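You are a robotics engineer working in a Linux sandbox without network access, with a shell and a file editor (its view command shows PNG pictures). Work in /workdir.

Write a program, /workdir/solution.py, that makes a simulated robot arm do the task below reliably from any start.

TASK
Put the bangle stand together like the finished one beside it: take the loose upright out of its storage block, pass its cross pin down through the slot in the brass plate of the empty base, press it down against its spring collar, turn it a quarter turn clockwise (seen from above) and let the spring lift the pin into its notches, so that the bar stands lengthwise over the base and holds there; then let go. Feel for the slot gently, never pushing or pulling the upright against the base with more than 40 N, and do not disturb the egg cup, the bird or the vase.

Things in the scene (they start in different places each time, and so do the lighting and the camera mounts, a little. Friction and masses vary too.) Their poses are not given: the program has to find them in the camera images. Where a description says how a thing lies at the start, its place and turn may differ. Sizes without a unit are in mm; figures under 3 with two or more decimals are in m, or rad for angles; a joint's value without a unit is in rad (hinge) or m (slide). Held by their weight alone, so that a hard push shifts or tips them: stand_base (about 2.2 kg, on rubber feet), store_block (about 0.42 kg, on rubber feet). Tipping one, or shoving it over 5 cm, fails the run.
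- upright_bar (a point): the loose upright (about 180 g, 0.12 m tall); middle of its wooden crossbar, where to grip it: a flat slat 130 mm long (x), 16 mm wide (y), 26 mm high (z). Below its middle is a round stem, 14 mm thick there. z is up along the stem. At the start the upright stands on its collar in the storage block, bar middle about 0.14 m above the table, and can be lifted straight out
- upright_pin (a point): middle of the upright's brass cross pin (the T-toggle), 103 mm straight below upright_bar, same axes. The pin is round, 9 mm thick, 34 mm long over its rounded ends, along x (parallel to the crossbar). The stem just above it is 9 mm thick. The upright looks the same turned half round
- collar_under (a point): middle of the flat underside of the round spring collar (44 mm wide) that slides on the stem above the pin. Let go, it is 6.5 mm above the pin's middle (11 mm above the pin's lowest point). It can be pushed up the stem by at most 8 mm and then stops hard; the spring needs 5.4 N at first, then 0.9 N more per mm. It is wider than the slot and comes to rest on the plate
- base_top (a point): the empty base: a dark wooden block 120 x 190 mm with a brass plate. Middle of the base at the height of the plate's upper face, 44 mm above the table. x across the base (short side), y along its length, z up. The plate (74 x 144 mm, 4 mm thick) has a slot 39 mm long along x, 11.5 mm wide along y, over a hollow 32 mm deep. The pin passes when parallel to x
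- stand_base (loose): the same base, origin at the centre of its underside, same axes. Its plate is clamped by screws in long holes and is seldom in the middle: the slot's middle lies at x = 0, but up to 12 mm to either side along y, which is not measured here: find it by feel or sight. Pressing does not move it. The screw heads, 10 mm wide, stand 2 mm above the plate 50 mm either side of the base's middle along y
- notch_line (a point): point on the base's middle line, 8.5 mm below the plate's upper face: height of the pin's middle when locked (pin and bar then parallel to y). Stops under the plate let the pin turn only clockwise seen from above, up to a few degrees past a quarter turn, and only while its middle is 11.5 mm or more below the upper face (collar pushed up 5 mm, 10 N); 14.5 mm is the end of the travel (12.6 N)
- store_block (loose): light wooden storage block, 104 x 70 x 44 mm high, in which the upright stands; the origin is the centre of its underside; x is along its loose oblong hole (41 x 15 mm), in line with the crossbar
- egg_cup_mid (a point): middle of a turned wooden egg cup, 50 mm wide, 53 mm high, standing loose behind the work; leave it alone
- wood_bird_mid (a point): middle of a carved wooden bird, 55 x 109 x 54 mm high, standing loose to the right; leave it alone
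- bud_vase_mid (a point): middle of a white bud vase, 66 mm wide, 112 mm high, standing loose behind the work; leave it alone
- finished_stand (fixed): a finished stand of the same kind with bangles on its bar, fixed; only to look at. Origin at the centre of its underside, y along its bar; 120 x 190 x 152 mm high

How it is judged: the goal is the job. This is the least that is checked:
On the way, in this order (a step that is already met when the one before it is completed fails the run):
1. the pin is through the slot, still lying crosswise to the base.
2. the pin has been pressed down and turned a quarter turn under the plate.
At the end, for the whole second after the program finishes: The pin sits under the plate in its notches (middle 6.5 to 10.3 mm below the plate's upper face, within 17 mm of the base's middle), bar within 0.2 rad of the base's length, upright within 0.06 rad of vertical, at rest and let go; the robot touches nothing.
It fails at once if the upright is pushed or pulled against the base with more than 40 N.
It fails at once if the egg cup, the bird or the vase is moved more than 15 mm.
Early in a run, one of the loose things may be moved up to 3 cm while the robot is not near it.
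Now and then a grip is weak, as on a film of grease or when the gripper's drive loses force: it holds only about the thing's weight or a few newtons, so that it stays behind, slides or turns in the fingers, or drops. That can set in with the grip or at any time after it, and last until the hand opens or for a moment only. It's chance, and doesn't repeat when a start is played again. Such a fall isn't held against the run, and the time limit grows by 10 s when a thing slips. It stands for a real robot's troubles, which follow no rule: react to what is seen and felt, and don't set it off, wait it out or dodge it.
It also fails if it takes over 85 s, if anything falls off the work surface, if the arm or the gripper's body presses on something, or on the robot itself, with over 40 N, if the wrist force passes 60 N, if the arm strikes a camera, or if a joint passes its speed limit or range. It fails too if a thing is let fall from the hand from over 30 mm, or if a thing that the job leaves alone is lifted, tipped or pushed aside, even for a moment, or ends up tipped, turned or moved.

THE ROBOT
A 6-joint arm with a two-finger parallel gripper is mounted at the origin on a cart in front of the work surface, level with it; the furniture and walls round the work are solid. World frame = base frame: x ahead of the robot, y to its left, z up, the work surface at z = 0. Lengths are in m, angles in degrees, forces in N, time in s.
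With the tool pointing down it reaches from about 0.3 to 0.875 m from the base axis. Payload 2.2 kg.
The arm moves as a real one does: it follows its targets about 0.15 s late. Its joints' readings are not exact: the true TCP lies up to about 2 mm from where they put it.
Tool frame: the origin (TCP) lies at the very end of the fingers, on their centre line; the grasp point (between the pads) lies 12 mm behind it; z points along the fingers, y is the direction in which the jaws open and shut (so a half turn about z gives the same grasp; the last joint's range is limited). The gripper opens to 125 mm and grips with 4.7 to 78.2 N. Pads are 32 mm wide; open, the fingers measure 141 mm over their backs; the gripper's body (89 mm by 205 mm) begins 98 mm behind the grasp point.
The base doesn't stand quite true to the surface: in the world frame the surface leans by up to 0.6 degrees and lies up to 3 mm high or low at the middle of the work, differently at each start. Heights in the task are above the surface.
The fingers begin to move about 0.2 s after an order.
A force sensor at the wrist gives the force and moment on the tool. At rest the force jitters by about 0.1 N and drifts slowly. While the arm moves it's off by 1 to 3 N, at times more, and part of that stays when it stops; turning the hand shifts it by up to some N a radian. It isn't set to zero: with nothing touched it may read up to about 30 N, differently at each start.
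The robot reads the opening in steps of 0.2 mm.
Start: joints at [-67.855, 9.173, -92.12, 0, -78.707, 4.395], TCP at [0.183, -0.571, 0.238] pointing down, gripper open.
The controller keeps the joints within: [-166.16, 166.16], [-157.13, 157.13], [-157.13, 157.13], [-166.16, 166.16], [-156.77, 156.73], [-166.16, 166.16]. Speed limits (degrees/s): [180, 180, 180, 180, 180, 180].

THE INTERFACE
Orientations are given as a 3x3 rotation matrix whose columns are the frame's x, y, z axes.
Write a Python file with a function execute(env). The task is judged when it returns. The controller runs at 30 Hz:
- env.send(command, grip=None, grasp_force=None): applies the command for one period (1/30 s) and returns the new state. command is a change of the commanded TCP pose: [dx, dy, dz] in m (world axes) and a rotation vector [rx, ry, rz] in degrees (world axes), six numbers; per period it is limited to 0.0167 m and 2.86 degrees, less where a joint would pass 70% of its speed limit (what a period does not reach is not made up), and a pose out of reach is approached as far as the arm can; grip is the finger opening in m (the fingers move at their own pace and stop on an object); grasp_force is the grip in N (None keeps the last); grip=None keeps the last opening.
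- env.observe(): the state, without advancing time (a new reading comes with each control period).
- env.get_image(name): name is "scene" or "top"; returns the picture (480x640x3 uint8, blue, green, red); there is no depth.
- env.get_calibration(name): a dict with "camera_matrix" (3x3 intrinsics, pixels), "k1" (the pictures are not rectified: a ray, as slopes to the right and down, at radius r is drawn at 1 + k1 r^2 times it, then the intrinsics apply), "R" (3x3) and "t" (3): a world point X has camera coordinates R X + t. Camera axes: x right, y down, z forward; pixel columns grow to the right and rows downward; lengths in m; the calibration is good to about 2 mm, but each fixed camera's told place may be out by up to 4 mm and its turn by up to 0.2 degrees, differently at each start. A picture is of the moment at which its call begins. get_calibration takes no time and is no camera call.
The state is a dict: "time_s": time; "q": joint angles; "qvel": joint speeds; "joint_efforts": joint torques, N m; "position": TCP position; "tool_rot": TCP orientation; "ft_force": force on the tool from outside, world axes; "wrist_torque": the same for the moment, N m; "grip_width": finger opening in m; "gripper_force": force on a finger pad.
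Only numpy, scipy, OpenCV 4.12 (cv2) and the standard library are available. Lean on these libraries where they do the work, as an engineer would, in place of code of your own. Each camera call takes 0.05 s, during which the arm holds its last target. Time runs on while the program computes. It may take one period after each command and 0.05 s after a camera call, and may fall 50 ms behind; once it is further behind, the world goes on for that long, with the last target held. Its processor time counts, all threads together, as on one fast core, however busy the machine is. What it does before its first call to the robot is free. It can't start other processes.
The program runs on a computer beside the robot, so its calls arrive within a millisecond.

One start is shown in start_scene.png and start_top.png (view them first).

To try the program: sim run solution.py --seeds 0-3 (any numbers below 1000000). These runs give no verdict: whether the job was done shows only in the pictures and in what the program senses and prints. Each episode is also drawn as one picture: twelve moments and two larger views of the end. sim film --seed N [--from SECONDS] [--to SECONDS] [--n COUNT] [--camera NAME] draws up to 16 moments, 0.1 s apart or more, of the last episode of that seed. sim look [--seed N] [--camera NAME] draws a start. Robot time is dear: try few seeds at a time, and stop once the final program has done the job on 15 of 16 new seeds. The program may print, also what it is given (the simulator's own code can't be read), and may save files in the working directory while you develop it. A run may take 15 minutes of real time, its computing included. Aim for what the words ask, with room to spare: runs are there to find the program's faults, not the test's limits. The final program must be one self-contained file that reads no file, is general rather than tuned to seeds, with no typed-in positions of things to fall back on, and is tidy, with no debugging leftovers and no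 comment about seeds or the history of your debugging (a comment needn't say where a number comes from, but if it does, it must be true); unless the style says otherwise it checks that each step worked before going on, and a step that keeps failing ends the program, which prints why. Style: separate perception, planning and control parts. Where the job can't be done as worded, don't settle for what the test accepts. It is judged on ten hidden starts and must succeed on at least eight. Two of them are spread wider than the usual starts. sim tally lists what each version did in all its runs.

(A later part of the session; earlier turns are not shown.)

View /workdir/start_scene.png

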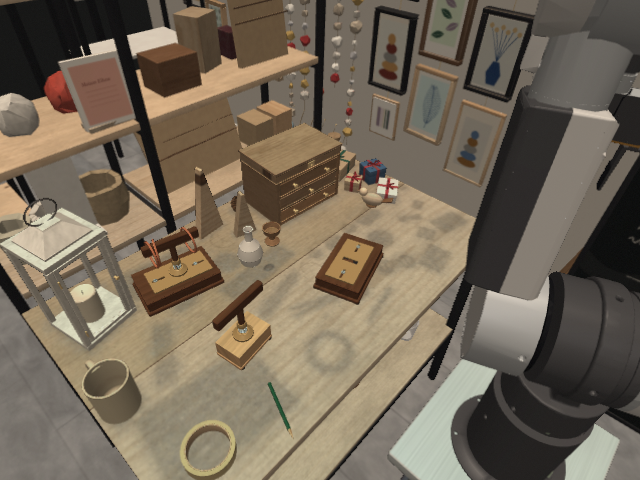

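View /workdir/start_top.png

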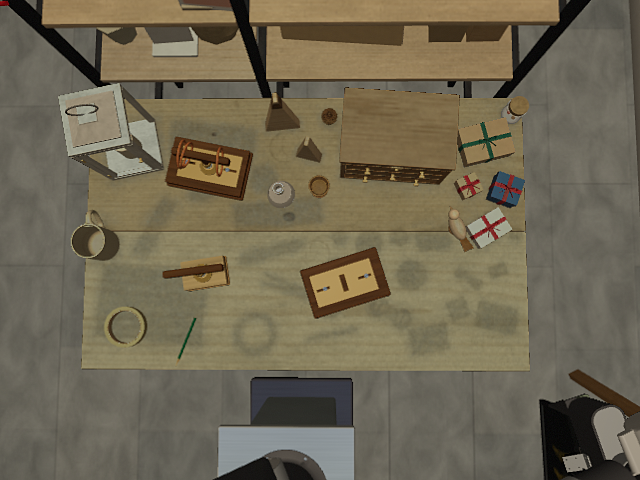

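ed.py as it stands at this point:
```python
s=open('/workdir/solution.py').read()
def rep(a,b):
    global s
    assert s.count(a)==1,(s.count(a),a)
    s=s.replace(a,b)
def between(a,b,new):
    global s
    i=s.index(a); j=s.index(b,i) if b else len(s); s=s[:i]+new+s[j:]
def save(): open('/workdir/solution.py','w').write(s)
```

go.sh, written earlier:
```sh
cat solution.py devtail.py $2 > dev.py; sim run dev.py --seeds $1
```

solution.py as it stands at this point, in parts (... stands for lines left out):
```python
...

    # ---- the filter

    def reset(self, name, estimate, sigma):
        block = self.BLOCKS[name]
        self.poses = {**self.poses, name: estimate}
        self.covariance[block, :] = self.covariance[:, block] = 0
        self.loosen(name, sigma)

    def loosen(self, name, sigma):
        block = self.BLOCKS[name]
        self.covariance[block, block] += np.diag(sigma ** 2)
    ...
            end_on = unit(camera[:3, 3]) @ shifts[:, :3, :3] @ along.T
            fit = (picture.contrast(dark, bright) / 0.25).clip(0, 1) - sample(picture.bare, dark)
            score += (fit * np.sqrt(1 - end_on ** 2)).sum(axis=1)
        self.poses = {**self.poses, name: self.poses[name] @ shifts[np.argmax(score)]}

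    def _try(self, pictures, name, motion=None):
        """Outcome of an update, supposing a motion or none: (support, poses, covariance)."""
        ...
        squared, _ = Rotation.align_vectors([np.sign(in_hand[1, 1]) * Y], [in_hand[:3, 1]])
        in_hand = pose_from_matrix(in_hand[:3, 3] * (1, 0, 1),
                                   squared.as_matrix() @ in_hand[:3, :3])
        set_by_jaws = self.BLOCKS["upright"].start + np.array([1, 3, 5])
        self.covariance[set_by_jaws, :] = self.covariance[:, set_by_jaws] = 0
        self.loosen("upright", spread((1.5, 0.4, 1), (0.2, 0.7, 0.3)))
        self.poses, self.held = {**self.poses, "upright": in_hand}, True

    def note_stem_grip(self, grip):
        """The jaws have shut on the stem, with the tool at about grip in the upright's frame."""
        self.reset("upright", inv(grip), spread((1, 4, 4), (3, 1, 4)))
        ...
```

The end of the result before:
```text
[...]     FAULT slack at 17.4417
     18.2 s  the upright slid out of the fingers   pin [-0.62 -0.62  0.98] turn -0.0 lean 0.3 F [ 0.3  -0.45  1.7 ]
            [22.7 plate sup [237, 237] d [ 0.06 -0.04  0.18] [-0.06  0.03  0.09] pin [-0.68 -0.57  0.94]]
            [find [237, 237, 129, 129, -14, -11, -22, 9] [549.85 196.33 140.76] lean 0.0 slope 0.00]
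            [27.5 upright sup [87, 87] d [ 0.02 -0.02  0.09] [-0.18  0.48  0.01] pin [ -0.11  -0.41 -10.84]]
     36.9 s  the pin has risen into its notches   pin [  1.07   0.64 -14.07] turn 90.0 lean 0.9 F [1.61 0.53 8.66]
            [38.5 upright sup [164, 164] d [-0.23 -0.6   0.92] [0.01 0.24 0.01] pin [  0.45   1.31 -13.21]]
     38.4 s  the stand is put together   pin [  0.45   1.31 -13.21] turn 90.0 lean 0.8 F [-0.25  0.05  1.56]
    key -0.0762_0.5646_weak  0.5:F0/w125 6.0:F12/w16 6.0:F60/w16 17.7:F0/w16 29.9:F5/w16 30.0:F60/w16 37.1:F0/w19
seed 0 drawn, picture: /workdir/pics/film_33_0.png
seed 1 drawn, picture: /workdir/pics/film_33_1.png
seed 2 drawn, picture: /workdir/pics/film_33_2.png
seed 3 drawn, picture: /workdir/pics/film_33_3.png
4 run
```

```bash
cd /workdir; python3 - <<'E'
from ed import *
rep('''        self.poses = {**self.poses,
                      "upright": upright @ pose(pivot, straighten.as_rotvec()) @ pose(-pivot)}
''','''        self.reset("upright", upright @ pose(pivot, straighten.as_rotvec()) @ pose(-pivot),
                   spread(0, (0.4, 0.4, 0)), axes=(3, 4))
''')
between('    def reset(','    def loosen','''    def reset(self, name, estimate, sigma, axes=range(6)):
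        """Replace a pose, forget what was known along the given axes, and add doubt."""
        rows = self.BLOCKS[name].start + np.array(axes)
        self.poses = {**self.poses, name: estimate}
        self.covariance[rows, :] = self.covariance[:, rows] = 0
        self.loosen(name, sigma)

''')
between('        set_by_jaws =','    def note_stem_grip','''        self.reset("upright", in_hand, spread((1.5, 0.4, 1), (0.2, 0.7, 0.3)), axes=(1, 3, 5))
        self.held = True

''')
save()
E
cat > h_drop.py <<'E'

SUFFIX='_drop3'; _D={'n':0}
def HOOK(r,c,k):
    when=20+int(abs(r.cal['top']['t'][0])*1e6)%30
    if 0<_D['n']<11 or (_D['n']==0 and PHASE[0]=='carry' and len(r.log)-PHASE[1]>=when):
        _D['n']+=1
        if _D['n']==1: print('DROP at',r.log[-1][0]['time_s'],r.log[-1][0]['position'])
        k=dict(k,grip=0.018 if _D['n']<11 else 0.0)
    return c,k
E
bash go.sh 14-17 h_drop.py | cut -c1-200
```

```text
seed 14: ran (65.74 s, 1.07 s of it while the program computed)
  peaks (forces smoothed over 0.04 s; joint_speed as a share of its limit): {'wrist_N': 19.65, 'joint_speed': 0.43}
  printed:
            [4.1 upright sup [124, 124] d [-0.01  0.02  0.01] [-0.   -0.02  0.01] pin [-118.77 -179.23  -11.09]]
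            [7.5 upright sup [91, 91] d [-0.27  0.06 -0.17] [-0.02 -0.03  0.03] pin [-121.71 -178.43   -3.57]]
    DROP at 8.35 [ 0.49 -0.01  0.16]
      9.0 s  the upright slid out of the fingers   pin [-12.63 -18.17  23.27] turn 91.8 lean 0.1 F [1.04 0.62 1.93]
            [13.3 plate sup [-86, 247] d [19.26 -9.91  0.42] [ 0.02 -0.08  0.05] pin [-31.87  -8.09  23.23]]
            [find [-86, 247, 183, -101, 186, 52, 186, 52] [536.23  28.24  35.  ] lean 82.4 slope 0.39]
     13.1 s  the upright has fallen over   pin [-165.67  -71.79  -23.56] turn 110.5 lean 82.4 F [-0.76 -0.04  1.39]
            [28.5 upright sup [68, 69] d [0.82 0.66 2.58] [-2.11 -0.19  1.38] pin [ 2.2  13.24 38.39]]
            [29.4 upright sup [64, 64] d [ 0.04 -0.09  0.39] [-0.43  0.03  0.05] pin [-0.01 14.34 15.5 ]]
            [31.6 upright sup [63, 57] d [ 0.03 -0.01  0.14] [-0.21 -0.03  0.03] pin [-0.12 14.24  0.02]]
     35.1 s  the pin is through the slot   pin [  0.04  -0.44 -11.27] turn 0.0 lean 0.3 F [-1.19  1.11  6.51]
            [40.8 upright sup [105, 106] d [0.29 0.01 0.25] [ 0.02 -0.04 -0.64] pin [  0.27   0.05 -10.89]]
            [44.2 upright sup [62, 62] d [-0.13  0.12 -0.37] [ 0.    0.02 -0.  ] pin [ 0.47  2.22 -3.52]]
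            [46.8 plate sup [175, 175] d [-0.05 -0.02  0.17] [-0.   -0.06 -0.02] pin [ 0.04  0.26 23.82]]
            [46.8 upright sup [75, 73] d [ 0.6  -0.09 -0.26] [-0.02 -0.21  0.04] pin [-0.52 -0.8  23.67]]
            [48.4 upright sup [75, 75] d [ 0.04 -0.01  0.02] [-0.01 -0.03  0.02] pin [-0.09 -0.2  11.67]]
            [49.7 upright sup [50, 50] d [ 0.04 -0.01  0.05] [-0.    0.01  0.03] pin [-0.13  0.15 11.46]]
            [51.0 upright sup [64, 63] d [0.05 0.02 0.05] [0.   0.05 0.02] pin [-0.17 14.82 11.63]]
            [53.0 upright sup [62, 62] d [ 0.01 -0.01  0.05] [0.   0.03 0.  ] pin [ 0.26 15.02 -0.06]]
     56.4 s  the pin is through the slot   pin [  0.75  -0.16 -11.43] turn 0.0 lean 0.4 F [-0.57 -0.02  6.02]
     62.7 s  the pin has risen into its notches   pin [ -0.81   0.07 -14.14] turn 90.0 lean 0.8 F [2.72 0.08 8.5 ]
            [64.4 upright sup [104, 104] d [0.28 0.11 0.74] [-0.13 -0.23  0.14] pin [ -0.98  -0.66 -13.44]]
     64.3 s  the stand is put together   pin [ -0.98  -0.66 -13.44] turn 89.8 lean 0.8 F [ 0.09 -0.2   1.35]
    key -0.0673_0.5878_drop3  0.6:F0/w125 6.5:F26/w16 6.5:F60/w16 8.6:F0/w17 22.6:F60/w13 22.8:F37/w13 22.9:F26/w13 23.1:F60/w12 35.4:F0/w15 43.3:F15/w16 43.3:F60/w16 63.0:F0/w19
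seed 15: ran (63.59 s, 1.09 s of it while the program computed)
  peaks (forces smoothed over 0.04 s; joint_speed as a share of its limit): {'wrist_N': 19.96, 'joint_speed': 0.42}
  printed:
            [3.6 upright sup [59, 59] d [-0.09 -0.01 -0.01] [-0.01 -0.04 -0.01] pin [-262.47  262.38  -12.87]]
            [7.0 upright sup [56, 57] d [-0.28  0.05 -0.2 ] [-0.01 -0.22  0.  ] pin [-260.05  262.78   -5.46]]
    DROP at 8.025 [ 0.56 -0.2   0.16]
      8.7 s  the upright slid out of the fingers   pin [-96.38  95.1   26.8 ] turn 81.9 lean 0.3 F [-0.37  0.77  1.32]
            [12.4 plate sup [-108, 257] d [-11.67 -22.12   0.24] [-0.07  0.01  0.06] pin [-84.57 117.24  27.11]]
            [find [-108, 257, 234, -1, 115, 235, 115, 236] [434.78 -40.75  29.18] lean 86.4 slope 0.32]
     12.3 s  the upright has fallen over   pin [-120.94  209.63  -22.3 ] turn 122.6 lean 86.4 F [-1.5  -0.25  1.81]
            [26.3 upright sup [121, 122] d [0.41 0.87 1.55] [ 0.95 -0.16 -0.21] pin [ -1.75 -17.23  37.09]]
            [27.2 upright sup [123, 124] d [0.04 0.02 0.05] [0.06 0.05 0.08] pin [ -0.21 -15.08  15.17]]
            [29.5 upright sup [120, 119] d [ 0.01  0.01 -0.02] [-0.01  0.02  0.02] pin [ -0.86 -15.06  -0.03]]
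     33.0 s  the pin is through the slot   pin [ -0.19  -0.73 -11.2 ] turn -0.1 lean 0.4 F [-0.33 -0.58  5.62]
            [38.5 upright sup [97, 97] d [ 0.32 -0.19  0.42] [0.04 0.06 0.06] pin [ -0.2    0.04 -10.79]]
            [41.9 upright sup [54, 54] d [-0.07 -0.04 -0.06] [ 0.01 -0.01  0.03] pin [ 0.24  0.82 -3.38]]
            [44.5 plate sup [173, 172] d [-0.03  0.05  0.06] [-0.03  0.01 -0.01] pin [-0.31  0.33 24.28]]
            [44.6 upright sup [101, 102] d [ 0.31 -0.05 -0.43] [-0.   -0.11  0.04] pin [ 0.05  0.68 23.91]]
            [46.1 upright sup [100, 100] d [ 0.04 -0.01 -0.05] [-0.    0.02  0.  ] pin [ 0.42 -0.19 11.69]]
            [47.4 upright sup [54, 52] d [ 0.   -0.01  0.  ] [ 0.01 -0.02  0.02] pin [-0.13 -0.39 11.98]]
            [48.8 upright sup [58, 57] d [ 0.03  0.   -0.02] [0.   0.01 0.01] pin [  0.04 -14.89  11.91]]
            [50.9 upright sup [53, 51] d [-0.01 -0.   -0.02] [ 0.01 -0.01 -0.  ] pin [ -0.37 -15.26  -0.07]]
     54.1 s  the pin is through the slot   pin [ -0.05  -0.04 -11.  ] turn -0.0 lean 0.2 F [-0.17  0.16  1.2 ]
     60.5 s  the pin has risen into its notches   pin [  1.43   0.76 -14.11] turn 90.0 lean 0.5 F [ 1.28 -0.11  8.45]
            [62.2 upright sup [152, 151] d [0.21 0.94 1.04] [-0.03  0.05 -0.03] pin [  0.53   0.9  -13.05]]
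     62.1 s  the stand is put together   pin [  0.53   0.9  -13.05] turn 90.0 lean 0.5 F [-0.38 -0.03  1.67]
    key -0.0741_0.5720_drop3  0.6:F0/w125 6.0:F21/w16 6.1:F60/w16 8.3:F0/w17 21.6:F60/w13 33.2:F0/w16 40.9:F12/w16 41.0:F60/w16 60.8:F0/w19
seed 16: ran (64.79 s, 1.29 s of it while the program computed)
  peaks (forces smoothed over 0.04 s; joint_speed as a share of its limit): {'wrist_N': 19.35, 'joint_speed': 0.48}
  printed:
            [3.6 upright sup [87, 87] d [-0.04 -0.01 -0.04] [-0.01  0.    0.02] pin [ -50.01 -423.83  -10.65]]
            [7.0 upright sup [54, 54] d [-0.43  0.05 -0.24] [-0.01  0.02  0.03] pin [ -52.53 -423.52   -3.46]]
    DROP at 7.825 [ 0.56 -0.22  0.16]
      8.5 s  the upright slid out of the fingers   pin [ -32.93 -278.11   25.95] turn 96.5 lean 0.1 F [-0.85 -1.09  1.97]
            [12.1 plate sup [-130, 254] d [-10.33 -15.64   0.57] [0.02 0.02 0.  ] pin [ -22.61 -262.21   26.06]]
            [find [-130, 254, 239, -74, 236, 112, 238, 127] [604.04 -30.65  35.39] lean 82.0 slope -0.42]
     11.9 s  the upright has fallen over   pin [  -6.14 -309.8   -23.74] turn 31.4 lean 82.0 F [ 0.33 -0.38  1.62]
            [27.7 upright sup [19, 22] d [-0.18  1.99  0.25] [0.6  0.06 0.38] pin [-0.27 18.9  35.84]]
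            [28.7 upright sup [21, 18] d [-0.11 -0.04  0.18] [ 0.28  0.05 -0.03] pin [-0.35 15.66 15.36]]
            [30.7 upright sup [19, 24] d [-0.   -0.01  0.04] [ 0.09  0.   -0.02] pin [ 0.56 15.45  0.01]]
     34.1 s  the pin is through the slot   pin [  0.12  -0.39 -11.05] turn 0.1 lean 0.1 F [-1.3   1.23  5.72]
            [39.9 upright sup [60, 60] d [ 0.07 -0.14  0.24] [ 0.03  0.03 -0.04] pin [  0.    -0.07 -10.81]]
            [43.3 upright sup [33, 33] d [ 0.04 -0.02  0.23] [0.01 0.03 0.02] pin [-0.53 -0.41 -3.23]]
            [45.9 plate sup [167, 166] d [ 0.04 -0.05  0.15] [-0.    0.01  0.01] pin [ 0.05 -0.15 23.87]]
            [46.0 upright sup [66, 66] d [ 0.38  0.   -0.11] [-0.01  0.01  0.  ] pin [-0.27 -0.56 23.81]]
            [47.5 upright sup [62, 62] d [ 0.03  0.01 -0.03] [-0.    0.02 -0.01] pin [-0.24 -0.04 11.56]]
            [48.9 upright sup [6, 6] d [0.01 0.   0.04] [-0.    0.01 -0.02] pin [ 0.06 -0.04 11.63]]
            [50.2 upright sup [30, 30] d [-0.03 -0.    0.02] [-0.    0.07  0.02] pin [-0.4 14.7 11.7]]
            [52.2 upright sup [45, 45] d [-0.01  0.02 -0.06] [ 0.   -0.05 -0.02] pin [ 0.46 15.12  0.01]]
     55.3 s  the pin is through the slot   pin [ -0.01  -0.07 -10.73] turn 0.0 lean 0.1 F [0.04 0.01 0.02]
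     61.8 s  the pin has risen into its notches   pin [ -1.71  -0.02 -14.09] turn 90.0 lean 0.4 F [2.35 0.5  8.15]
            [63.4 upright sup [119, 123] d [-0.11  0.59  0.49] [-0.18 -0.12  0.07] pin [ -1.45  -0.14 -13.66]]
     63.3 s  the stand is put together   pin [ -1.45  -0.14 -13.66] turn 89.9 lean 0.2 F [-0.14 -0.53  1.75]
    key -0.0806_0.5623_drop3  0.6:F0/w125 6.1:F14/w16 6.1:F60/w16 8.1:F0/w17 21.9:F60/w13 34.3:F0/w16 42.3:F5/w16 42.3:F60/w16 62.0:F0/w19
seed 17: ran (68.35 s, 0.88 s of it while the program computed)
  peaks (forces smoothed over 0.04 s; joint_speed as a share of its limit): {'wrist_N': 19.29, 'joint_speed': 0.51}
  printed:
            [3.0 upright sup [62, 62] d [-0.1  -0.08 -0.01] [ 0.   -0.04 -0.01] pin [-120.79  465.74  -12.64]]
            [6.5 upright sup [45, 46] d [-0.17  0.03 -0.25] [-0.   -0.08  0.01] pin [-119.7   465.51   -5.37]]
    DROP at 7.6833 [ 0.51 -0.22  0.16]
      8.3 s  the upright slid out of the fingers   pin [-57.19 218.45  26.03] turn 91.9 lean 0.2 F [ 0.12 -0.09  1.88]
            [12.0 plate sup [-35, 256] d [-6.79 15.65  0.41] [-0.06  0.03  0.02] pin [-50.32 202.72  26.11]]
            [find [-35, 256, 253, 20, 120, 253, -22, 43] [451.43   8.5   10.99] lean 97.8 slope 0.00]
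     11.9 s  the upright has fallen over   pin [-38.82 252.57 -20.39] turn 130.3 lean 97.8 F [-1.57 -0.22  2.05]
            [28.4 upright sup [125, 125] d [ 0.36 -0.64 -0.77] [ 0.65  0.04 -0.18] pin [ -1.27 -15.55  34.47]]
            [29.3 upright sup [112, 118] d [ 0.01  0.11 -0.68] [-0.14  0.05 -0.04] pin [  0.29 -14.75  13.89]]
            [31.2 upright sup [109, 111] d [-0.04  0.02 -0.08] [-0.12 -0.01 -0.01] pin [ -1.25 -15.19   0.16]]
     34.6 s  the pin is through the slot   pin [ -0.46  -0.84 -11.02] turn -0.0 lean 0.4 F [-0.45 -0.6   5.62]
            [39.9 upright sup [102, 101] d [ 0.05 -0.54 -0.03] [0.13 0.01 0.37] pin [ -0.07   0.15 -11.08]]
            [43.2 upright sup [61, 61] d [ 0.07  0.03 -0.04] [-0.01 -0.02  0.01] pin [ 0.21 -0.47 -3.72]]
     43.8 s  the grip is weak   pin [-0.48 -0.98 -9.41] turn -0.4 lean 0.1 F [-0.2   0.23 -0.32]
            [44.0 upright sup [60, 59] d [ 0.02  0.   -0.04] [-0.01  0.01  0.04] pin [ -0.17  -0.72 -10.25]]
            [44.6 upright sup [89, 89] d [ 0.15 -0.29 -0.03] [0.09 0.02 0.02] pin [ -0.1    0.06 -11.  ]]
            [46.6 upright sup [60, 61] d [ 0.22  0.01 -0.09] [ 0.   -0.04  0.02] pin [ 0.06  0.24 -3.78]]
            [49.1 plate sup [186, 186] d [-0.01  0.02 -0.02] [-0.03  0.02  0.01] pin [-0.12  0.05 24.33]]
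            [49.2 upright sup [45, 45] d [ 0.55 -0.08 -0.08] [-0.   -0.05 -0.05] pin [ 0.51  0.66 24.19]]
            [50.7 upright sup [50, 52] d [ 0.04 -0.04 -0.12] [-0.   -0.12  0.01] pin [ 0.48  0.53 11.52]]
            [52.0 upright sup [58, 58] d [0.01 0.01 0.01] [0.01 0.02 0.02] pin [-0.18 -0.24 11.61]]
            [53.4 upright sup [62, 61] d [ 0.01 -0.    0.01] [0.01 0.03 0.03] pin [ -0.07 -15.01  12.08]]
            [55.5 upright sup [57, 57] d [-0. -0.  0.] [-0.01 -0.    0.01] pin [ -0.35 -15.26  -0.06]]
     58.7 s  the pin is through the slot   pin [ -0.07   0.05 -10.98] turn -0.0 lean 0.2 F [-0.2  -0.04  0.35]
     65.3 s  the pin has risen into its notches   pin [  1.75   0.89 -13.99] turn 90.0 lean 0.5 F [1.41 0.22 8.72]
            [67.0 upright sup [99, 99] d [0.34 0.67 0.69] [-0.   -0.11  0.01] pin [  1.07   1.46 -13.31]]
     66.8 s  the stand is put together   pin [  1.07   1.46 -13.31] turn 90.0 lean 0.4 F [0.2  0.01 1.81]
    key -0.0711_0.5569_drop3  0.5:F0/w125 5.5:F9/w16 5.5:F60/w16 7.9:F0/w17 21.9:F4/w36 22.4:F0/w36 23.2:F60/w13 29.2:F20/w13 29.2:F13/w14 29.3:F61/w13 34.9:F0/w16 42.3:F4/w16 42.3:F60/w16 42.5:F42/w1
seed 14 drawn, picture: /workdir/pics/film_37_14.png
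seed 15 drawn, picture: /workdir/pics/film_37_15.png
seed 16 drawn, picture: /workdir/pics/film_37_16.png
seed 17 drawn, picture: /workdir/pics/film_37_17.png
4 run
```

View /workdir/pics/film_37_16.png

```bash
cd /workdir; cat solution.py; awk 'length>100' solution.py
```

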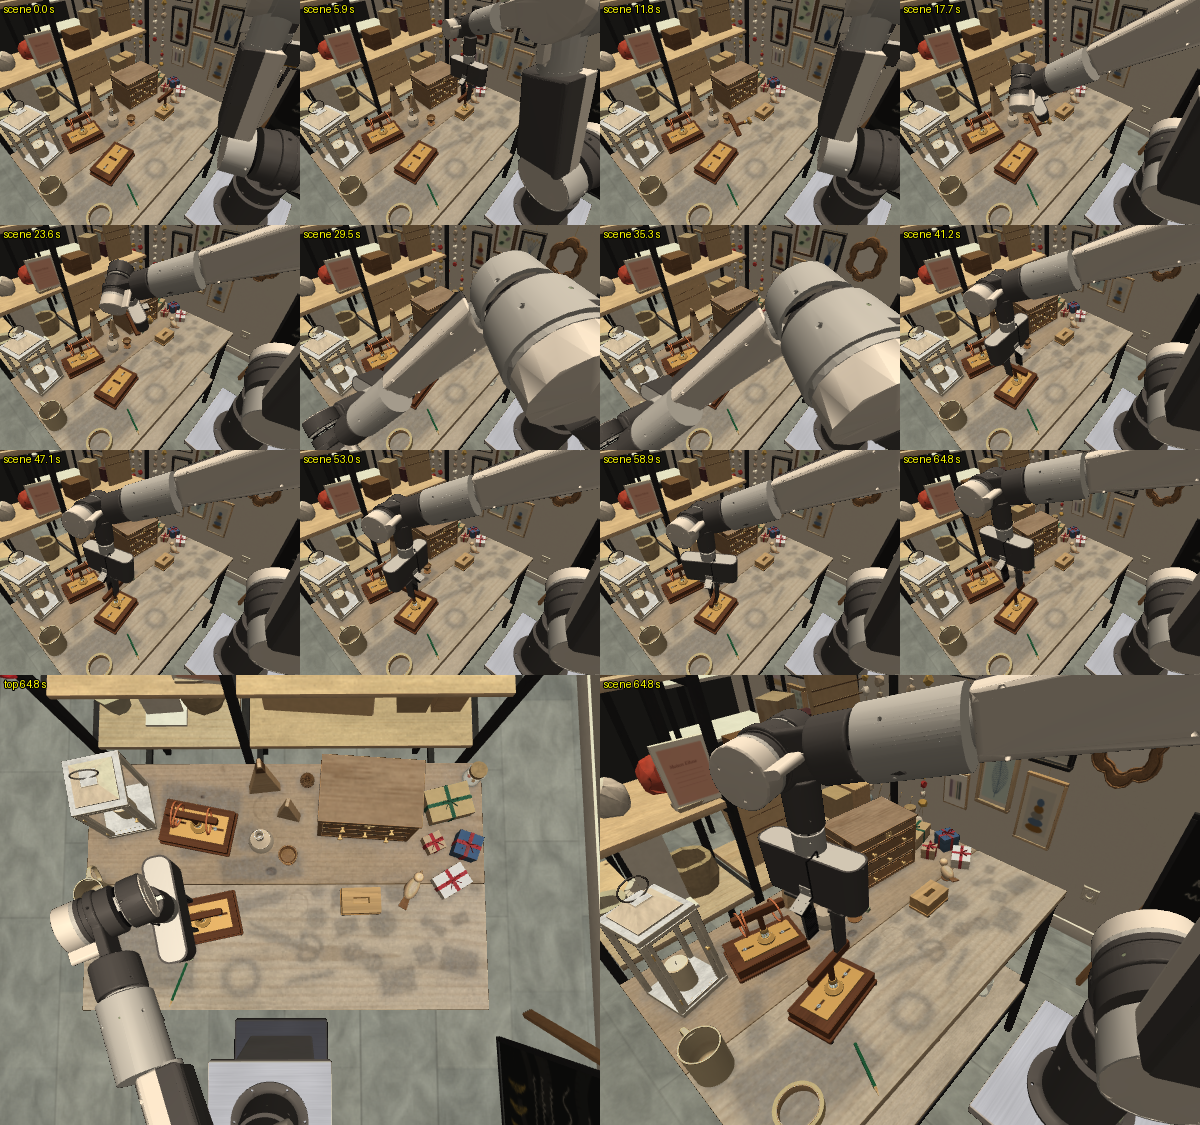

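```text
"""Put the bangle stand together: move the upright from its block into the base and lock it.

Perception  finds the plate and the upright in the pictures and keeps their poses, together
            with the poses of both cameras, in one Kalman filter. Looking at the upright while
            it is held ties the cameras to the arm.
Planning    turns those poses into tool poses and paths that the joints can follow.
Control     moves the arm along paths or by feel, and watches forces and the grip.
Job         runs the steps, checks each one and recovers from a failed grip.

Poses are 4x4 matrices. Lengths are in m, angles in rad, forces in N.
"""
import itertools
from collections import Counter, deque

import cv2
import numpy as np
from scipy.interpolate import interp1d
from scipy.ndimage import maximum_filter1d
from scipy.optimize import approx_fprime
from scipy.spatial.distance import cdist
from scipy.spatial.transform import Rotation

MM = 1e-3
DEG = np.pi / 180
RATE = 30
X, Y, Z = np.eye(3)

PLATE_HEIGHT = 44 * MM                        # also the height of the storage block
PLATE_HALF = np.array([37, 72]) * MM
BAR_HALF = np.array([65, 8, 13]) * MM
BAR_ROUNDING = 4.3 * MM
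STEM_RADIUS = 7 * MM
BAR_TO_TIP = 107.5 * MM                       # from the bar's middle to the pin's lowest point
UPRIGHT_WEIGHT = 1.8
VASE_HEIGHT = 112 * MM

# Depths of the pin's lowest point below the plate's upper face.
DEPTH_COLLAR = 11 * MM                        # the collar rests on the plate
DEPTH_LOCKED = 13 * MM                        # the pin lies in its notches
DEPTH_TURN = 16 * MM                          # the pin just clears the stops
DEPTH_END = 19 * MM                           # end of the collar's travel
STANDING_HEIGHT = PLATE_HEIGHT + BAR_TO_TIP - DEPTH_COLLAR      # of the bar's middle


class StepFailed(Exception):
    """A step did not work; it may be tried again."""


class NeedsRegrip(StepFailed):
    """The upright, supported from below, has slipped in the fingers or will not lock."""


class GiveUp(Exception):
    """The job cannot be finished."""


def pose(position=(0, 0, 0), rotvec=(0, 0, 0)):
    """Pose from a position and a rotation vector, or a stack of poses from rows of them."""
    position, rotvec = np.broadcast_arrays(np.asarray(position, float), rotvec)
    result = np.tile(np.eye(4), position.shape[:-1] + (1, 1))
    result[..., :3, :3] = Rotation.from_rotvec(np.array(rotvec, float)).as_matrix()
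    result[..., :3, 3] = position
    return result


def pose_from_matrix(position, rotation):
    result = pose(position)
    result[:3, :3] = rotation
    return result


def transform(frame, points):
    return points @ np.swapaxes(frame[..., :3, :3], -1, -2) + (
        frame[:3, 3] if frame.ndim == 2 else frame[:, None, :3, 3])


def rotvec_of(frame):
    return Rotation.from_matrix(frame[:3, :3]).as_rotvec()


def unit(vectors):
    return vectors / np.linalg.norm(vectors, axis=-1, keepdims=True)


def lean(frame):
    """Angle between a frame's z axis and the vertical."""
    return np.arccos(np.clip(frame[2, 2], -1, 1))


inv = np.linalg.inv
HALF_TURNS = (pose(), pose(rotvec=np.pi * Z))


# ======================================================================== Perception

def edge(start, end, bright_side, spacing=3 * MM):
    """Samples along a straight edge, as rows of (point, direction, way to the bright side)."""
    start, end = np.asarray(start), np.asarray(end)
    count = max(3, int(np.linalg.norm(end - start) / spacing))
    return np.stack(np.broadcast_arrays(np.linspace(start, end, count), unit(end - start),
                                        bright_side), axis=1)


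def plate_outline(_eye):
    """Border between the brass plate and the dark wood round it."""
    across, along = PLATE_HALF
    margin = 4 * MM
    edges = []
    for side in (-1, 1):
        edges.append(edge(side * across * X - (along - margin) * Y,
                          side * across * X + (along - margin) * Y, -side * X))
        edges.append(edge(side * along * Y - (across - margin) * X,
                          side * along * Y + (across - margin) * X, -side * Y))
    return np.vstack(edges)


def upright_outline(eye):
    """Silhouette of the upright's dark wood, bar and stem, as seen from the point eye."""
    axes, core, edges = np.eye(3), BAR_HALF - BAR_ROUNDING, []
    for k, (i, j) in enumerate(((1, 2), (0, 2), (0, 1))):
        for sign_i, sign_j in itertools.product((-1, 1), repeat=2):
            middle = sign_i * core[i] * axes[i] + sign_j * core[j] * axes[j]
            outward = unit(np.cross(axes[k], eye - middle))
            outward *= np.sign(outward[i] * sign_i)
            if outward[j] * sign_j > 0:
                middle, half = middle + BAR_ROUNDING * outward, (core[k] - MM) * axes[k]
                edges.append(edge(middle - half, middle + half, outward,
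                                  3 * MM if k == 0 else 1.5 * MM))
    for side in (-1, 1):
        outward = side * unit(np.cross(eye, Z))
        stem = edge(STEM_RADIUS * outward - 17 * MM * Z, STEM_RADIUS * outward - 55 * MM * Z,
                    outward, 2 * MM)
        rays = stem[:, None, 0] + np.arange(0, 0.1, 2 * MM)[:, None] * unit(eye)
        behind_bar = (np.abs(rays) < BAR_HALF + 2 * MM).all(axis=2).any(axis=1)
        edges.append(stem[~behind_bar])
    return np.vstack(edges)


OUTLINES = {"plate": plate_outline, "upright": upright_outline}
BAR_AXIS = np.linspace(-60 * X, 60 * X, 12) * MM
STEM_AXIS = np.linspace(-22 * Z, -52 * Z, 6) * MM

# Height of the bar and roll about it: standing, or lying on bar and collar on table or base.
RESTING_POSES = [(STANDING_HEIGHT, 0)] + list(itertools.product(
    (10 * MM, PLATE_HEIGHT + 10 * MM), (97 * DEG, -97 * DEG)))


def plate_pattern(x, y):
    """Where an empty base is dark wood and where it is not, seen from above."""
    x, y = np.abs(x) / MM, np.abs(y) / MM
    slot = (x < 18) & (y < 5)
    rim = (x < 52) & (y < 80) & ~((x < 40) & (y < 75))
    return rim | slot, (x < 34) & (y < 69) & ~slot


def bar_pattern(x, y):
    """Where a bar, standing or lying, is dark wood and where it is not, seen from above."""
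    x, y = np.abs(x) / MM, np.abs(y) / MM
    beside = (x < 70) & (y > 16) & (y < 26)
    beyond = (x > 71) & (x < 82) & (y < 9)
    return (x < 60) & (y < 7), beside + 4 * beyond


def sample(image, pixels):
    return cv2.remap(image, pixels.astype(np.float32), None, cv2.INTER_LINEAR)


def work_area(height, spacing):
    """Grid of world points at one height over the part of the table that the arm reaches."""
    x, y = np.meshgrid(np.arange(0.25, 0.85, spacing), np.arange(-0.55, 0.55, spacing),
                       indexing="ij")
    return np.stack([x, y, np.full_like(x, height)], axis=-1)


class Lens:
    """A camera's intrinsics and its white balance, which makes the table top neutral."""

    def __init__(self, calibration, image):
        self.matrix, self.k1 = np.asarray(calibration["camera_matrix"]), calibration["k1"]
        self.told_pose = inv(pose_from_matrix(calibration["t"], calibration["R"]))
        table = sample(image, self.project(self.told_pose, work_area(0, 10 * MM)))
        self.table_colour = np.median(table, axis=(0, 1)).astype(np.float32)

    def project(self, camera, points):
        local = transform(inv(camera), points)
        slopes = local[..., :2] / local[..., 2:]
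        slopes = slopes * (1 + self.k1 * (slopes ** 2).sum(axis=-1, keepdims=True))
        return slopes * np.diag(self.matrix)[:2] + self.matrix[:2, 2]


class Picture:
    """One image, split into the cues used below, with the tool's pose at that moment."""

    def __init__(self, camera, lens, image, tool):
        self.camera, self.lens, self.tool = camera, lens, tool
        blue, green, red = cv2.split(image.astype(np.float32) / lens.table_colour)
        self.brightness = green
        self.redness = red / (green + 0.02)         # high on dark wood
        self.blueness = blue / (red + 0.02)         # high on the grey robot
        self.wood = ((self.redness > 1.1) & (green < 0.62)).astype(np.float32)
        self.bare = ((self.blueness < 1.15) & (green > 0.7)).astype(np.float32)

    def contrast(self, dark, bright):
        """Step in brightness between pairs of pixels; zero unless it leads off dark wood."""
        step = sample(self.brightness, bright) - sample(self.brightness, dark)
        return step * (sample(self.redness, dark) > 1.03) * (sample(self.blueness, bright) < 1.15)

    def find_edges(self, pixels, normals, reach):
        """Distance to the best edge along each normal, in pixels, and whether there is one."""
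        shifts = np.arange(-reach - 0.75, reach + 0.76, 0.25)
        line = pixels[:, None] + shifts[:, None] * normals[:, None]
        ahead = normals[:, None]
        slope = (sample(self.brightness, line + 0.75 * ahead)
                 - sample(self.brightness, line - 0.75 * ahead))
        peak = np.argmax(slope[:, 3:-3], axis=1)[:, None] + np.arange(7)
        slope = np.take_along_axis(slope, peak, axis=1)
        weight = np.clip(slope - 0.5 * slope[:, 3:4], 1e-9, None)
        shift = np.average(shifts[peak], weights=weight, axis=1)
        spot = (pixels + shift[:, None] * normals)[:, None]
        return shift, self.contrast(spot - 1.5 * ahead, spot + 1.5 * ahead)[:, 0] > 0.13


def spread(mm, degrees):
    """Six standard deviations: along and about a thing's own axes."""
    return np.r_[np.broadcast_to(mm, 3) * MM, np.broadcast_to(degrees, 3) * DEG]


def offsets(**ranges):
    """Grid of small motions; each axis (x, y, z, rx, ry, rz) takes (half width, step)."""
    axes = [np.arange(-(half // step), half // step + 1) * step for half, step in
            (ranges.get(axis, (0, 1)) for axis in ("x", "y", "z", "rx", "ry", "rz"))]
    grid = np.stack(np.meshgrid(*axes), axis=-1).reshape(-1, 6)
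    return pose(grid[:, :3] * MM, grid[:, 3:] * DEG)


# Ways in which a thing may have moved unseen: motions to try (mm, degrees), and the doubt
# that is left after choosing one.
SHOVED = offsets(x=(39, 3), y=(39, 3), rz=(8, 4)), spread((10, 10, 0), (0, 0, 4))
SLIPPED = offsets(x=(6, 3), z=(27, 3), ry=(18, 3)), spread((4, 0, 8), (0, 4, 1))
JOSTLED = offsets(x=(9, 3), y=(9, 3), z=(9, 3)), spread(5, 5)


class Perception:
    """Poses of the cameras, the plate and the upright, and their joint covariance.

    The plate's origin is the middle of the slot, the upright's the middle of its bar. While
    the upright is held, its pose is kept in the tool's frame.
    """

    CAMERAS = ("top", "scene")
    BLOCKS = {name: slice(6 * i, 6 * i + 6)
              for i, name in enumerate(CAMERAS + ("plate", "upright"))}
    EDGE_NOISE = 1.0                                # pixels; neighbouring samples err alike
    ROUNDS = ((6, 3.0), (3, 1.0), (2, 0.4))         # search reach and outlier scale, pixels

    def __init__(self, env):
        self.env = env
        self.lenses, self.poses = {}, {}
        self.covariance = np.eye(24)
        self.held = False
        self.background = {}                        # per camera, the wood seen at the start
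        self.clutter = None                         # table positions of other things' outlines
        for name in self.CAMERAS:
            self.lenses[name] = Lens(env.get_calibration(name), env.get_image(name))
            self.reset(name, self.lenses[name].told_pose, spread(2.5, 0.13))

    # ---- what is known

    def world_pose(self, name, tool=None):
        if name == "upright" and self.held:
            return (tool_pose(self.env.observe()) if tool is None else tool) @ self.poses[name]
        return self.poses[name]

    def pin_on_plate(self):
        """The pin's lowest point in the plate's frame."""
        return transform(inv(self.poses["plate"]) @ self.world_pose("upright"), -BAR_TO_TIP * Z)

    def turn_angle(self):
        """How far the bar is turned clockwise from the slot, between -45 and 135 degrees."""
        bar = (inv(self.poses["plate"]) @ self.world_pose("upright"))[:3, 0]
        return (45 * DEG - np.arctan2(bar[1], bar[0])) % np.pi - 45 * DEG

    def in_slot(self):
        pin = self.pin_on_plate()
        return (np.hypot(*pin[:2]) < 12 * MM and pin[2] < -6 * MM
                and lean(self.world_pose("upright")) < 10 * DEG)

    # ---- the filter

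    def reset(self, name, estimate, sigma, axes=range(6)):
        """Replace a pose, forget what was known along the given axes, and add doubt."""
        rows = self.BLOCKS[name].start + np.array(axes)
        self.poses = {**self.poses, name: estimate}
        self.covariance[rows, :] = self.covariance[:, rows] = 0
        self.loosen(name, sigma)

    def loosen(self, name, sigma):
        block = self.BLOCKS[name]
        self.covariance[block, block] += np.diag(sigma ** 2)

    def _corrected(self, poses, correction):
        return {name: poses[name] @ pose(*np.split(correction[self.BLOCKS[name]], 2))
                for name in poses}

    def _outline(self, picture, name):
        """The camera's pose in the thing's frame, and the outline that it sees."""
        camera = inv(self.world_pose(name, picture.tool)) @ self.poses[picture.camera]
        return camera, *np.swapaxes(OUTLINES[name](camera[:3, 3]), 0, 1)

    def _measure(self, picture, name, reach):
        """Per outline sample: pixel misfit, its derivative by the state, and a weight.

        The weight is zero where no edge is found, and negative where the picture shows that
        there is no wood at all.
        """
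        camera, points, along, outward = self._outline(picture, name)
        probes = points + np.vstack([np.zeros(3), np.eye(3)])[:, None] * MM
        projected = picture.lens.project(camera, probes)
        pixels, rate = projected[0], (projected[1:] - projected[0]) / MM
        normals = unit(np.einsum("kni,nk->ni", rate, along))[:, ::-1] * (1, -1)
        gradient = np.einsum("kni,ni->nk", rate, normals)
        side = np.sign((gradient * outward).sum(axis=1, keepdims=True))
        normals, gradient = normals * side, gradient * side
        misfit, found = picture.find_edges(pixels, normals, reach)
        bare = sample(picture.bare, (pixels - 2 * normals)[None])[0]
        foreshortening = np.linalg.norm(np.cross(along, unit(camera[:3, 3])), axis=1)

        jacobian = np.zeros((len(points), 24))
        jacobian[:, self.BLOCKS[name]] = np.c_[gradient, np.cross(points, gradient)]
        points, gradient = transform(inv(camera), points), gradient @ camera[:3, :3]
        jacobian[:, self.BLOCKS[picture.camera]] = -np.c_[gradient, np.cross(points, gradient)]
        return misfit, jacobian, foreshortening * np.where(found, 1, -bare)

    def _measure_all(self, pictures, name, reach):
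        return map(np.concatenate, zip(*(self._measure(p, name, reach) for p in pictures)))

    def _fuse(self, pictures, name):
        """Iterated, outlier-proof update from one thing's edges. Returns how many fit."""
        prior_poses, prior = self.poses, inv(self.covariance)
< truncated lines 340-801 >
...et)
            if self.wrench[2] > 7:
                self.halt()
                self.move(start)
                raise StepFailed("the tool met something on its way down")

    # ---- moving by feel

    def yielding(self, slack=1.0):
        """Sideways step that gives way to forces above the slack."""
        force = self.wrench[:3] * (1, 1, 0)
        size = np.linalg.norm(force) + 1e-9
        return force / size * np.clip(0.04 * MM * (size - slack), 0, 0.3 * MM)

    def pressing(self, force):
        """Vertical step towards pressing down with this force."""
        if np.linalg.norm(self.wrench[:3]) > self.FORCE_LIMIT:
            self.halt()
            self.wait(0.2)
            raise NeedsRegrip("the force on the upright grew too high")
        limit = self.FEELING_SPEED / RATE
        return Z * np.clip(0.035 * MM * (self.wrench[2] - force), -limit, limit)

    def touch(self, travel):
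        """Go down until something is felt. Returns whether that happened within travel."""
        self.tare()
        floor = self.target[2, 3] - travel
        while self.wrench[2] < 2 and self.target[2, 3] > floor:
            self.step(raised(self.target, -self.FEELING_SPEED / RATE))
        touched = self.wrench[2] >= 2
        self.halt()
        self.wait(0.2)
        return touched

    def push(self, force, enough, travel, patience):
        """Press downwards, giving way sideways, until the tool stands still with enough force.

        Returns False if the tool goes further than travel first.
        """
        floor = self.tool[2, 3] - travel
        history = deque(maxlen=round(patience * RATE))
        for _ in range(8 * RATE):
            self.step(pose(self.yielding() + self.pressing(force)) @ self.target)
            history.append((self.tool[2, 3], self.wrench[2]))
            heights, forces = np.transpose(history)
            if heights[-1] < floor:
                break
            if (len(history) == history.maxlen and forces.min() > enough
                    and np.ptp(heights) < 0.3 * MM):
                return True
        return False

    def ease_off(self, travel):
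        """Rise slowly by up to travel. Returns whether the tool was pushed up all the way."""
        ceiling = self.tool[2, 3] + travel
        for _ in range(4 * RATE):
            if self.wrench[2] < 3 or self.tool[2, 3] > ceiling:
                break
            self.step(pose(self.yielding(2) + self.pressing(0) * 0.6) @ self.target)
        self.halt()
        return self.wrench[2] >= 3 and self.tool[2, 3] > ceiling

    # ---- the fingers

    def close(self):
        """Shut the fingers gently, letting the hand centre itself on what they meet."""
        self.tare()
        for width in np.arange(self.state["grip_width"], 8 * MM, -3 * MM):
            self.step(pose(self.yielding()) @ self.target, grip=width, grasp_force=self.GRIP_FORCE)
        for _ in range(RATE // 2):
            self.step(pose(self.yielding()) @ self.target, grip=0.0)
        self.holding = 10 * MM < self.state["grip_width"] < 24 * MM
        if not self.holding:
            raise StepFailed("the fingers did not shut on the upright")
        self.zero = self.zero - np.r_[UPRIGHT_WEIGHT * Z, 0, 0, 0]

    def open(self, width):
        self.holding = False
        self.wait(0.5, grip=width)


# ======================================================================== Job

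class Job:
    OPENING = 60 * MM
    NARROW_OPENING = 36 * MM
    PRESS_FORCE = 18
    ATTEMPTS = 8
    REPEATS = 4                             # of one and the same failure

    def __init__(self, env):
        self.arm = Arm(env)
        self.eyes = Perception(env)
        self.park = self.arm.target
        self.grip = None                    # the tool in the upright's frame, as planned
        self.slot_turn = None               # which way round the pin goes into the slot
        self.zero_drift = None              # shift of the force sensor's zero over the turn
        self.failures = Counter()
        self.overturns = itertools.cycle(np.array([0, 0, 3, -3]) * DEG)

    def say(self, text):
        print(f"{self.arm.state['time_s']:5.1f} s  {text}")

    def over_slot(self, pin, turn=0.0):
        return tool_over_slot(self.eyes.poses["plate"] @ self.slot_turn,
                              self.eyes.poses["upright"], pin, turn)

    def depth(self):
        return -self.eyes.pin_on_plate()[2]

    def check_hold(self, motion=SLIPPED):
        if self.eyes.track(self.eyes.take_pictures(), "upright", motion):
            self.say("the upright has shifted in the fingers")

    def let_go(self, width):
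        self.eyes.note_release()
        self.arm.open(width)

    def survey(self):
        """Look at the table with the arm out of the way."""
        arm = self.arm
        if not self.eyes.background:
            self.eyes.find_start()
            return
        self.let_go(self.OPENING)
        arm.move(at_height(arm.target, max(TRAVEL_HEIGHT, arm.target[2, 3])))
        arm.move(self.park, 0.3, straight=False)
        self.eyes.find_again()

    def pick(self):
        """Grip the bar of the standing upright from above."""
        arm, eyes = self.arm, self.eyes
        self.grip, slot_turn = choose_bar_grip(eyes.poses["upright"], eyes.poses["plate"],
                                               arm.target, eyes.in_slot())
        self.slot_turn = slot_turn
        arm.arrive(at_height(eyes.poses["upright"] @ self.grip, TRAVEL_HEIGHT), grip=self.OPENING)
        if eyes.track(eyes.take_pictures(), "upright", SHOVED):
            self.say("the upright has moved")
            arm.move(at_height(eyes.poses["upright"] @ self.grip, TRAVEL_HEIGHT))
        arm.wait(0.1)
        arm.lower(eyes.poses["upright"] @ self.grip, 0.06)
        arm.wait(0.2, grip=self.NARROW_OPENING)
        arm.close()
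        eyes.note_bar_grip()

    def regrip(self):
        """Let the supported upright settle between the open fingers and take a fresh hold."""
        arm, eyes = self.arm, self.eyes
        arm.ease_off(10 * MM)
        try:
            self.check_hold()
        finally:
            self.let_go(self.NARROW_OPENING)
        eyes.note_settled()
        if eyes.track(eyes.take_pictures(), "upright", JOSTLED):
            eyes.note_settled()
        arm.move(eyes.poses["upright"] @ self.grip, 0.05)
        arm.close()
        eyes.note_bar_grip()

    def test_grip(self):
        """Raise the upright while its pin is still in the hole, and check that it comes along.

        A grip that feels weak but holds is used as it is after two fresh holds.
        """
        arm, eyes = self.arm, self.eyes
        start, weak = arm.target, "the grip is weak"
        arm.move(raised(start, 8 * MM))
        arm.wait(0.2)
        if arm.wrench[2] < -8:
            complaint = "the upright does not come free"
        elif eyes.track(eyes.take_pictures(), "upright", SLIPPED):
            complaint = "the upright stayed behind"
        elif not arm.grip_is_firm and self.failures[weak] < 2:
            complaint = weak
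        else:
            return
        arm.move(start, 0.03)
        raise NeedsRegrip(complaint)

    def carry(self):
        """Bring the upright over the base, clear of the other things, and look at both."""
        arm, eyes = self.arm, self.eyes
        # A slip is seen best with the bar side-on to the scene camera.
        goal = min((self.over_slot(LOW_CARRY * Z, turn) for turn in (QUARTER_TURN, 50 * DEG)),
                   key=lambda tool: abs(tool[:3, 0] @ (eyes.poses["scene"] - tool)[:3, 3]))
        height = goal[2, 3] + extra_clearance(arm.target, goal, eyes.clutter)
        arm.move(at_height(arm.target, height))
        arm.move(at_height(goal, height))
        if height > goal[2, 3]:
            arm.move(goal)
        arm.wait(0.2)
        pictures = eyes.take_pictures()
        if eyes.track(pictures, "plate", SHOVED):
            self.say("the base has moved")
        if eyes.track(pictures, "upright", SLIPPED):
            self.say("the upright has shifted in the fingers")

    def calibrate(self):
        """Look at the held upright over the range of the turn, just above the plate.

        This tells its offset in the hand from the cameras' errors, and shows how the force
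        sensor's zero shifts as the hand turns.
        """
        arm = self.arm
        arm.lower(raised(arm.target, HOVER + self.depth()), 0.03)
        turns, zeros = np.array([1, 0.5, 0]) * QUARTER_TURN, []
        for turn in turns:
            arm.move(self.over_slot(HOVER * Z + (turn == 0) * TOUCH_SPOT, turn), 0.1)
            arm.wait(0.15)
            zeros.append(arm.tare())
            self.check_hold()
        self.zero_drift = interp1d(turns, zeros, "quadratic", axis=0, fill_value="extrapolate")

    def insert(self, motion=SLIPPED):
        """Touch the plate to learn its height, then feel the pin down through the slot."""
        arm, eyes = self.arm, self.eyes
        arm.move(self.over_slot(8 * MM * Z + TOUCH_SPOT), 0.05)
        arm.wait(0.1)
        if not arm.touch(18 * MM):
            raise NeedsRegrip("the plate was not felt")
        eyes.note_contact(0)
        self.check_hold(motion)
        for offset in SLOT_SEARCH:
            arm.move(raised(arm.target, self.depth() + 3 * MM))
            arm.move(self.over_slot(np.r_[offset, 3 * MM]), 0.05)
            arm.wait(0.2)
            arm.tare()
            arm.push(8, 4, 3 * MM + DEPTH_COLLAR, patience=0.6)
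            if self.depth() > DEPTH_COLLAR - 2 * MM:
                self.say("the pin is through the slot")
                return
        raise StepFailed("the slot was not found")

    def lock(self):
        """Press to the end of the collar's travel, turn, and let the pin rise into its notches."""
        arm, eyes = self.arm, self.eyes
        start, top = eyes.turn_angle(), arm.tool[2, 3]
        zero = arm.zero - self.zero_drift(start)
        travel = DEPTH_END + 3 * MM - min(self.depth(), DEPTH_COLLAR)
        if not arm.push(self.PRESS_FORCE, 14.5, travel, patience=0.25):
            raise NeedsRegrip("the upright slipped while it was pressed")
        if top - arm.tool[2, 3] < 4 * MM and abs(start) < 3 * DEG:
            arm.ease_off(10 * MM)
            eyes.note_contact(0)
            raise StepFailed("no spring was felt, so the pin stands on the plate")
        eyes.note_contact(DEPTH_END)

        angle, width = QUARTER_TURN + next(self.overturns) - start, arm.state["grip_width"]
        phase = np.linspace(0, np.pi, 15 + int(abs(angle) / (36 * DEG) * RATE))
        for change in np.r_[np.diff(-np.cos(phase)) * angle / 2, np.zeros(8)]:
            arm.zero = zero + self.zero_drift(eyes.turn_angle())
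            turned = (eyes.world_pose("upright", arm.target) @ pose(rotvec=-change * Z)
                      @ inv(eyes.poses["upright"]))
            centring = -0.05 * eyes.poses["plate"][:3, :2] @ eyes.pin_on_plate()[:2]
            arm.step(pose(centring + arm.yielding(2) + arm.pressing(self.PRESS_FORCE)) @ turned)
            if self.depth() > DEPTH_END + 2 * MM or arm.state["grip_width"] > width + 2 * MM:
                raise NeedsRegrip("the upright slipped while it was turned")
            if abs(arm.wrench[5]) > 0.6:
                raise NeedsRegrip("the turn is blocked")

        # Outside the notches the pin would stop rising at DEPTH_TURN and take the spring's load.
        if not arm.ease_off(self.depth() - DEPTH_LOCKED - 1.3 * MM):
            raise NeedsRegrip("the pin did not rise into its notches")
        self.say("the pin has risen into its notches")

    def finish(self):
        """Let go, withdraw, and see that the upright stands locked."""
        arm, eyes = self.arm, self.eyes
        self.let_go(self.OPENING)
        arm.move(at_height(arm.target, TRAVEL_HEIGHT))
        arm.wait(0.3)
        eyes.track(eyes.take_pictures(), "upright", JOSTLED)
        if not (eyes.in_slot() and abs(eyes.turn_angle() - QUARTER_TURN) < 0.12
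                and abs(self.depth() - DEPTH_LOCKED) < 2.5 * MM
                and lean(eyes.poses["upright"]) < 0.05):
            raise StepFailed("the upright does not stand locked")

    def stand_up(self):
        """Pick the fallen upright up by its stem and stand it in the slot."""
        arm, eyes = self.arm, self.eyes
        self.say("the upright has fallen over")
        grip, self.slot_turn = choose_stem_grip(eyes.poses["upright"], eyes.poses["plate"],
                                                arm.target)
        tool = eyes.poses["upright"] @ grip
        arm.arrive(at_height(tool, TRAVEL_HEIGHT), grip=self.NARROW_OPENING)
        arm.lower(raised(tool, 12 * MM), 0.07)
        arm.wait(0.2)
        if arm.touch(15 * MM):
            arm.move(raised(arm.target, 2 * MM))
        grip = inv(eyes.poses["upright"]) @ arm.target
        arm.close()
        eyes.note_stem_grip(grip)
        try:
            arm.move(at_height(arm.target, TRAVEL_HEIGHT))
            arm.move(at_height(self.over_slot(TOUCH_SPOT), TRAVEL_HEIGHT))
            for height in (35 * MM, HOVER + 3 * MM):
                arm.move(self.over_slot(height * Z + TOUCH_SPOT), 0.1)
                arm.wait(0.3)
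                self.check_hold(JOSTLED)
            self.insert(JOSTLED)
        except StepFailed as failure:
            if arm.holding:
                raise GiveUp(f"the fallen upright could not be stood up: {failure}") from failure
            raise
        self.let_go(self.NARROW_OPENING)
        eyes.note_settled()
        arm.move(arm.target @ pose(-70 * MM * Z))
        arm.move(at_height(arm.target, TRAVEL_HEIGHT))
        self.zero_drift = None

    def assemble(self, regrip):
        """Carry on from whatever state the job is in."""
        fresh_grip = regrip or not self.arm.holding
        if not self.arm.holding:
            self.survey()
            if lean(self.eyes.poses["upright"]) > 35 * DEG:
                self.stand_up()
            self.pick()
        elif regrip:
            self.regrip()
        if not self.eyes.in_slot() or self.zero_drift is None:
            if fresh_grip:
                self.test_grip()
            self.carry()
            self.calibrate()
            self.insert()
        self.lock()
        self.finish()

    def run(self):
        failure = None
        while (max(self.failures.values(), default=0) < self.REPEATS
               and sum(self.failures.values()) < self.ATTEMPTS):
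            try:
                self.assemble(regrip=isinstance(failure, NeedsRegrip))
                self.say("the stand is put together")
                return
            except StepFailed as error:
                failure = error
                self.failures[str(failure)] += 1
                self.say(failure)
        raise GiveUp(f"too many failures, the last being that {failure}")


def execute(env):
    try:
        Job(env).run()
    except GiveUp as reason:
        print(f"Stopped: {reason}")
```

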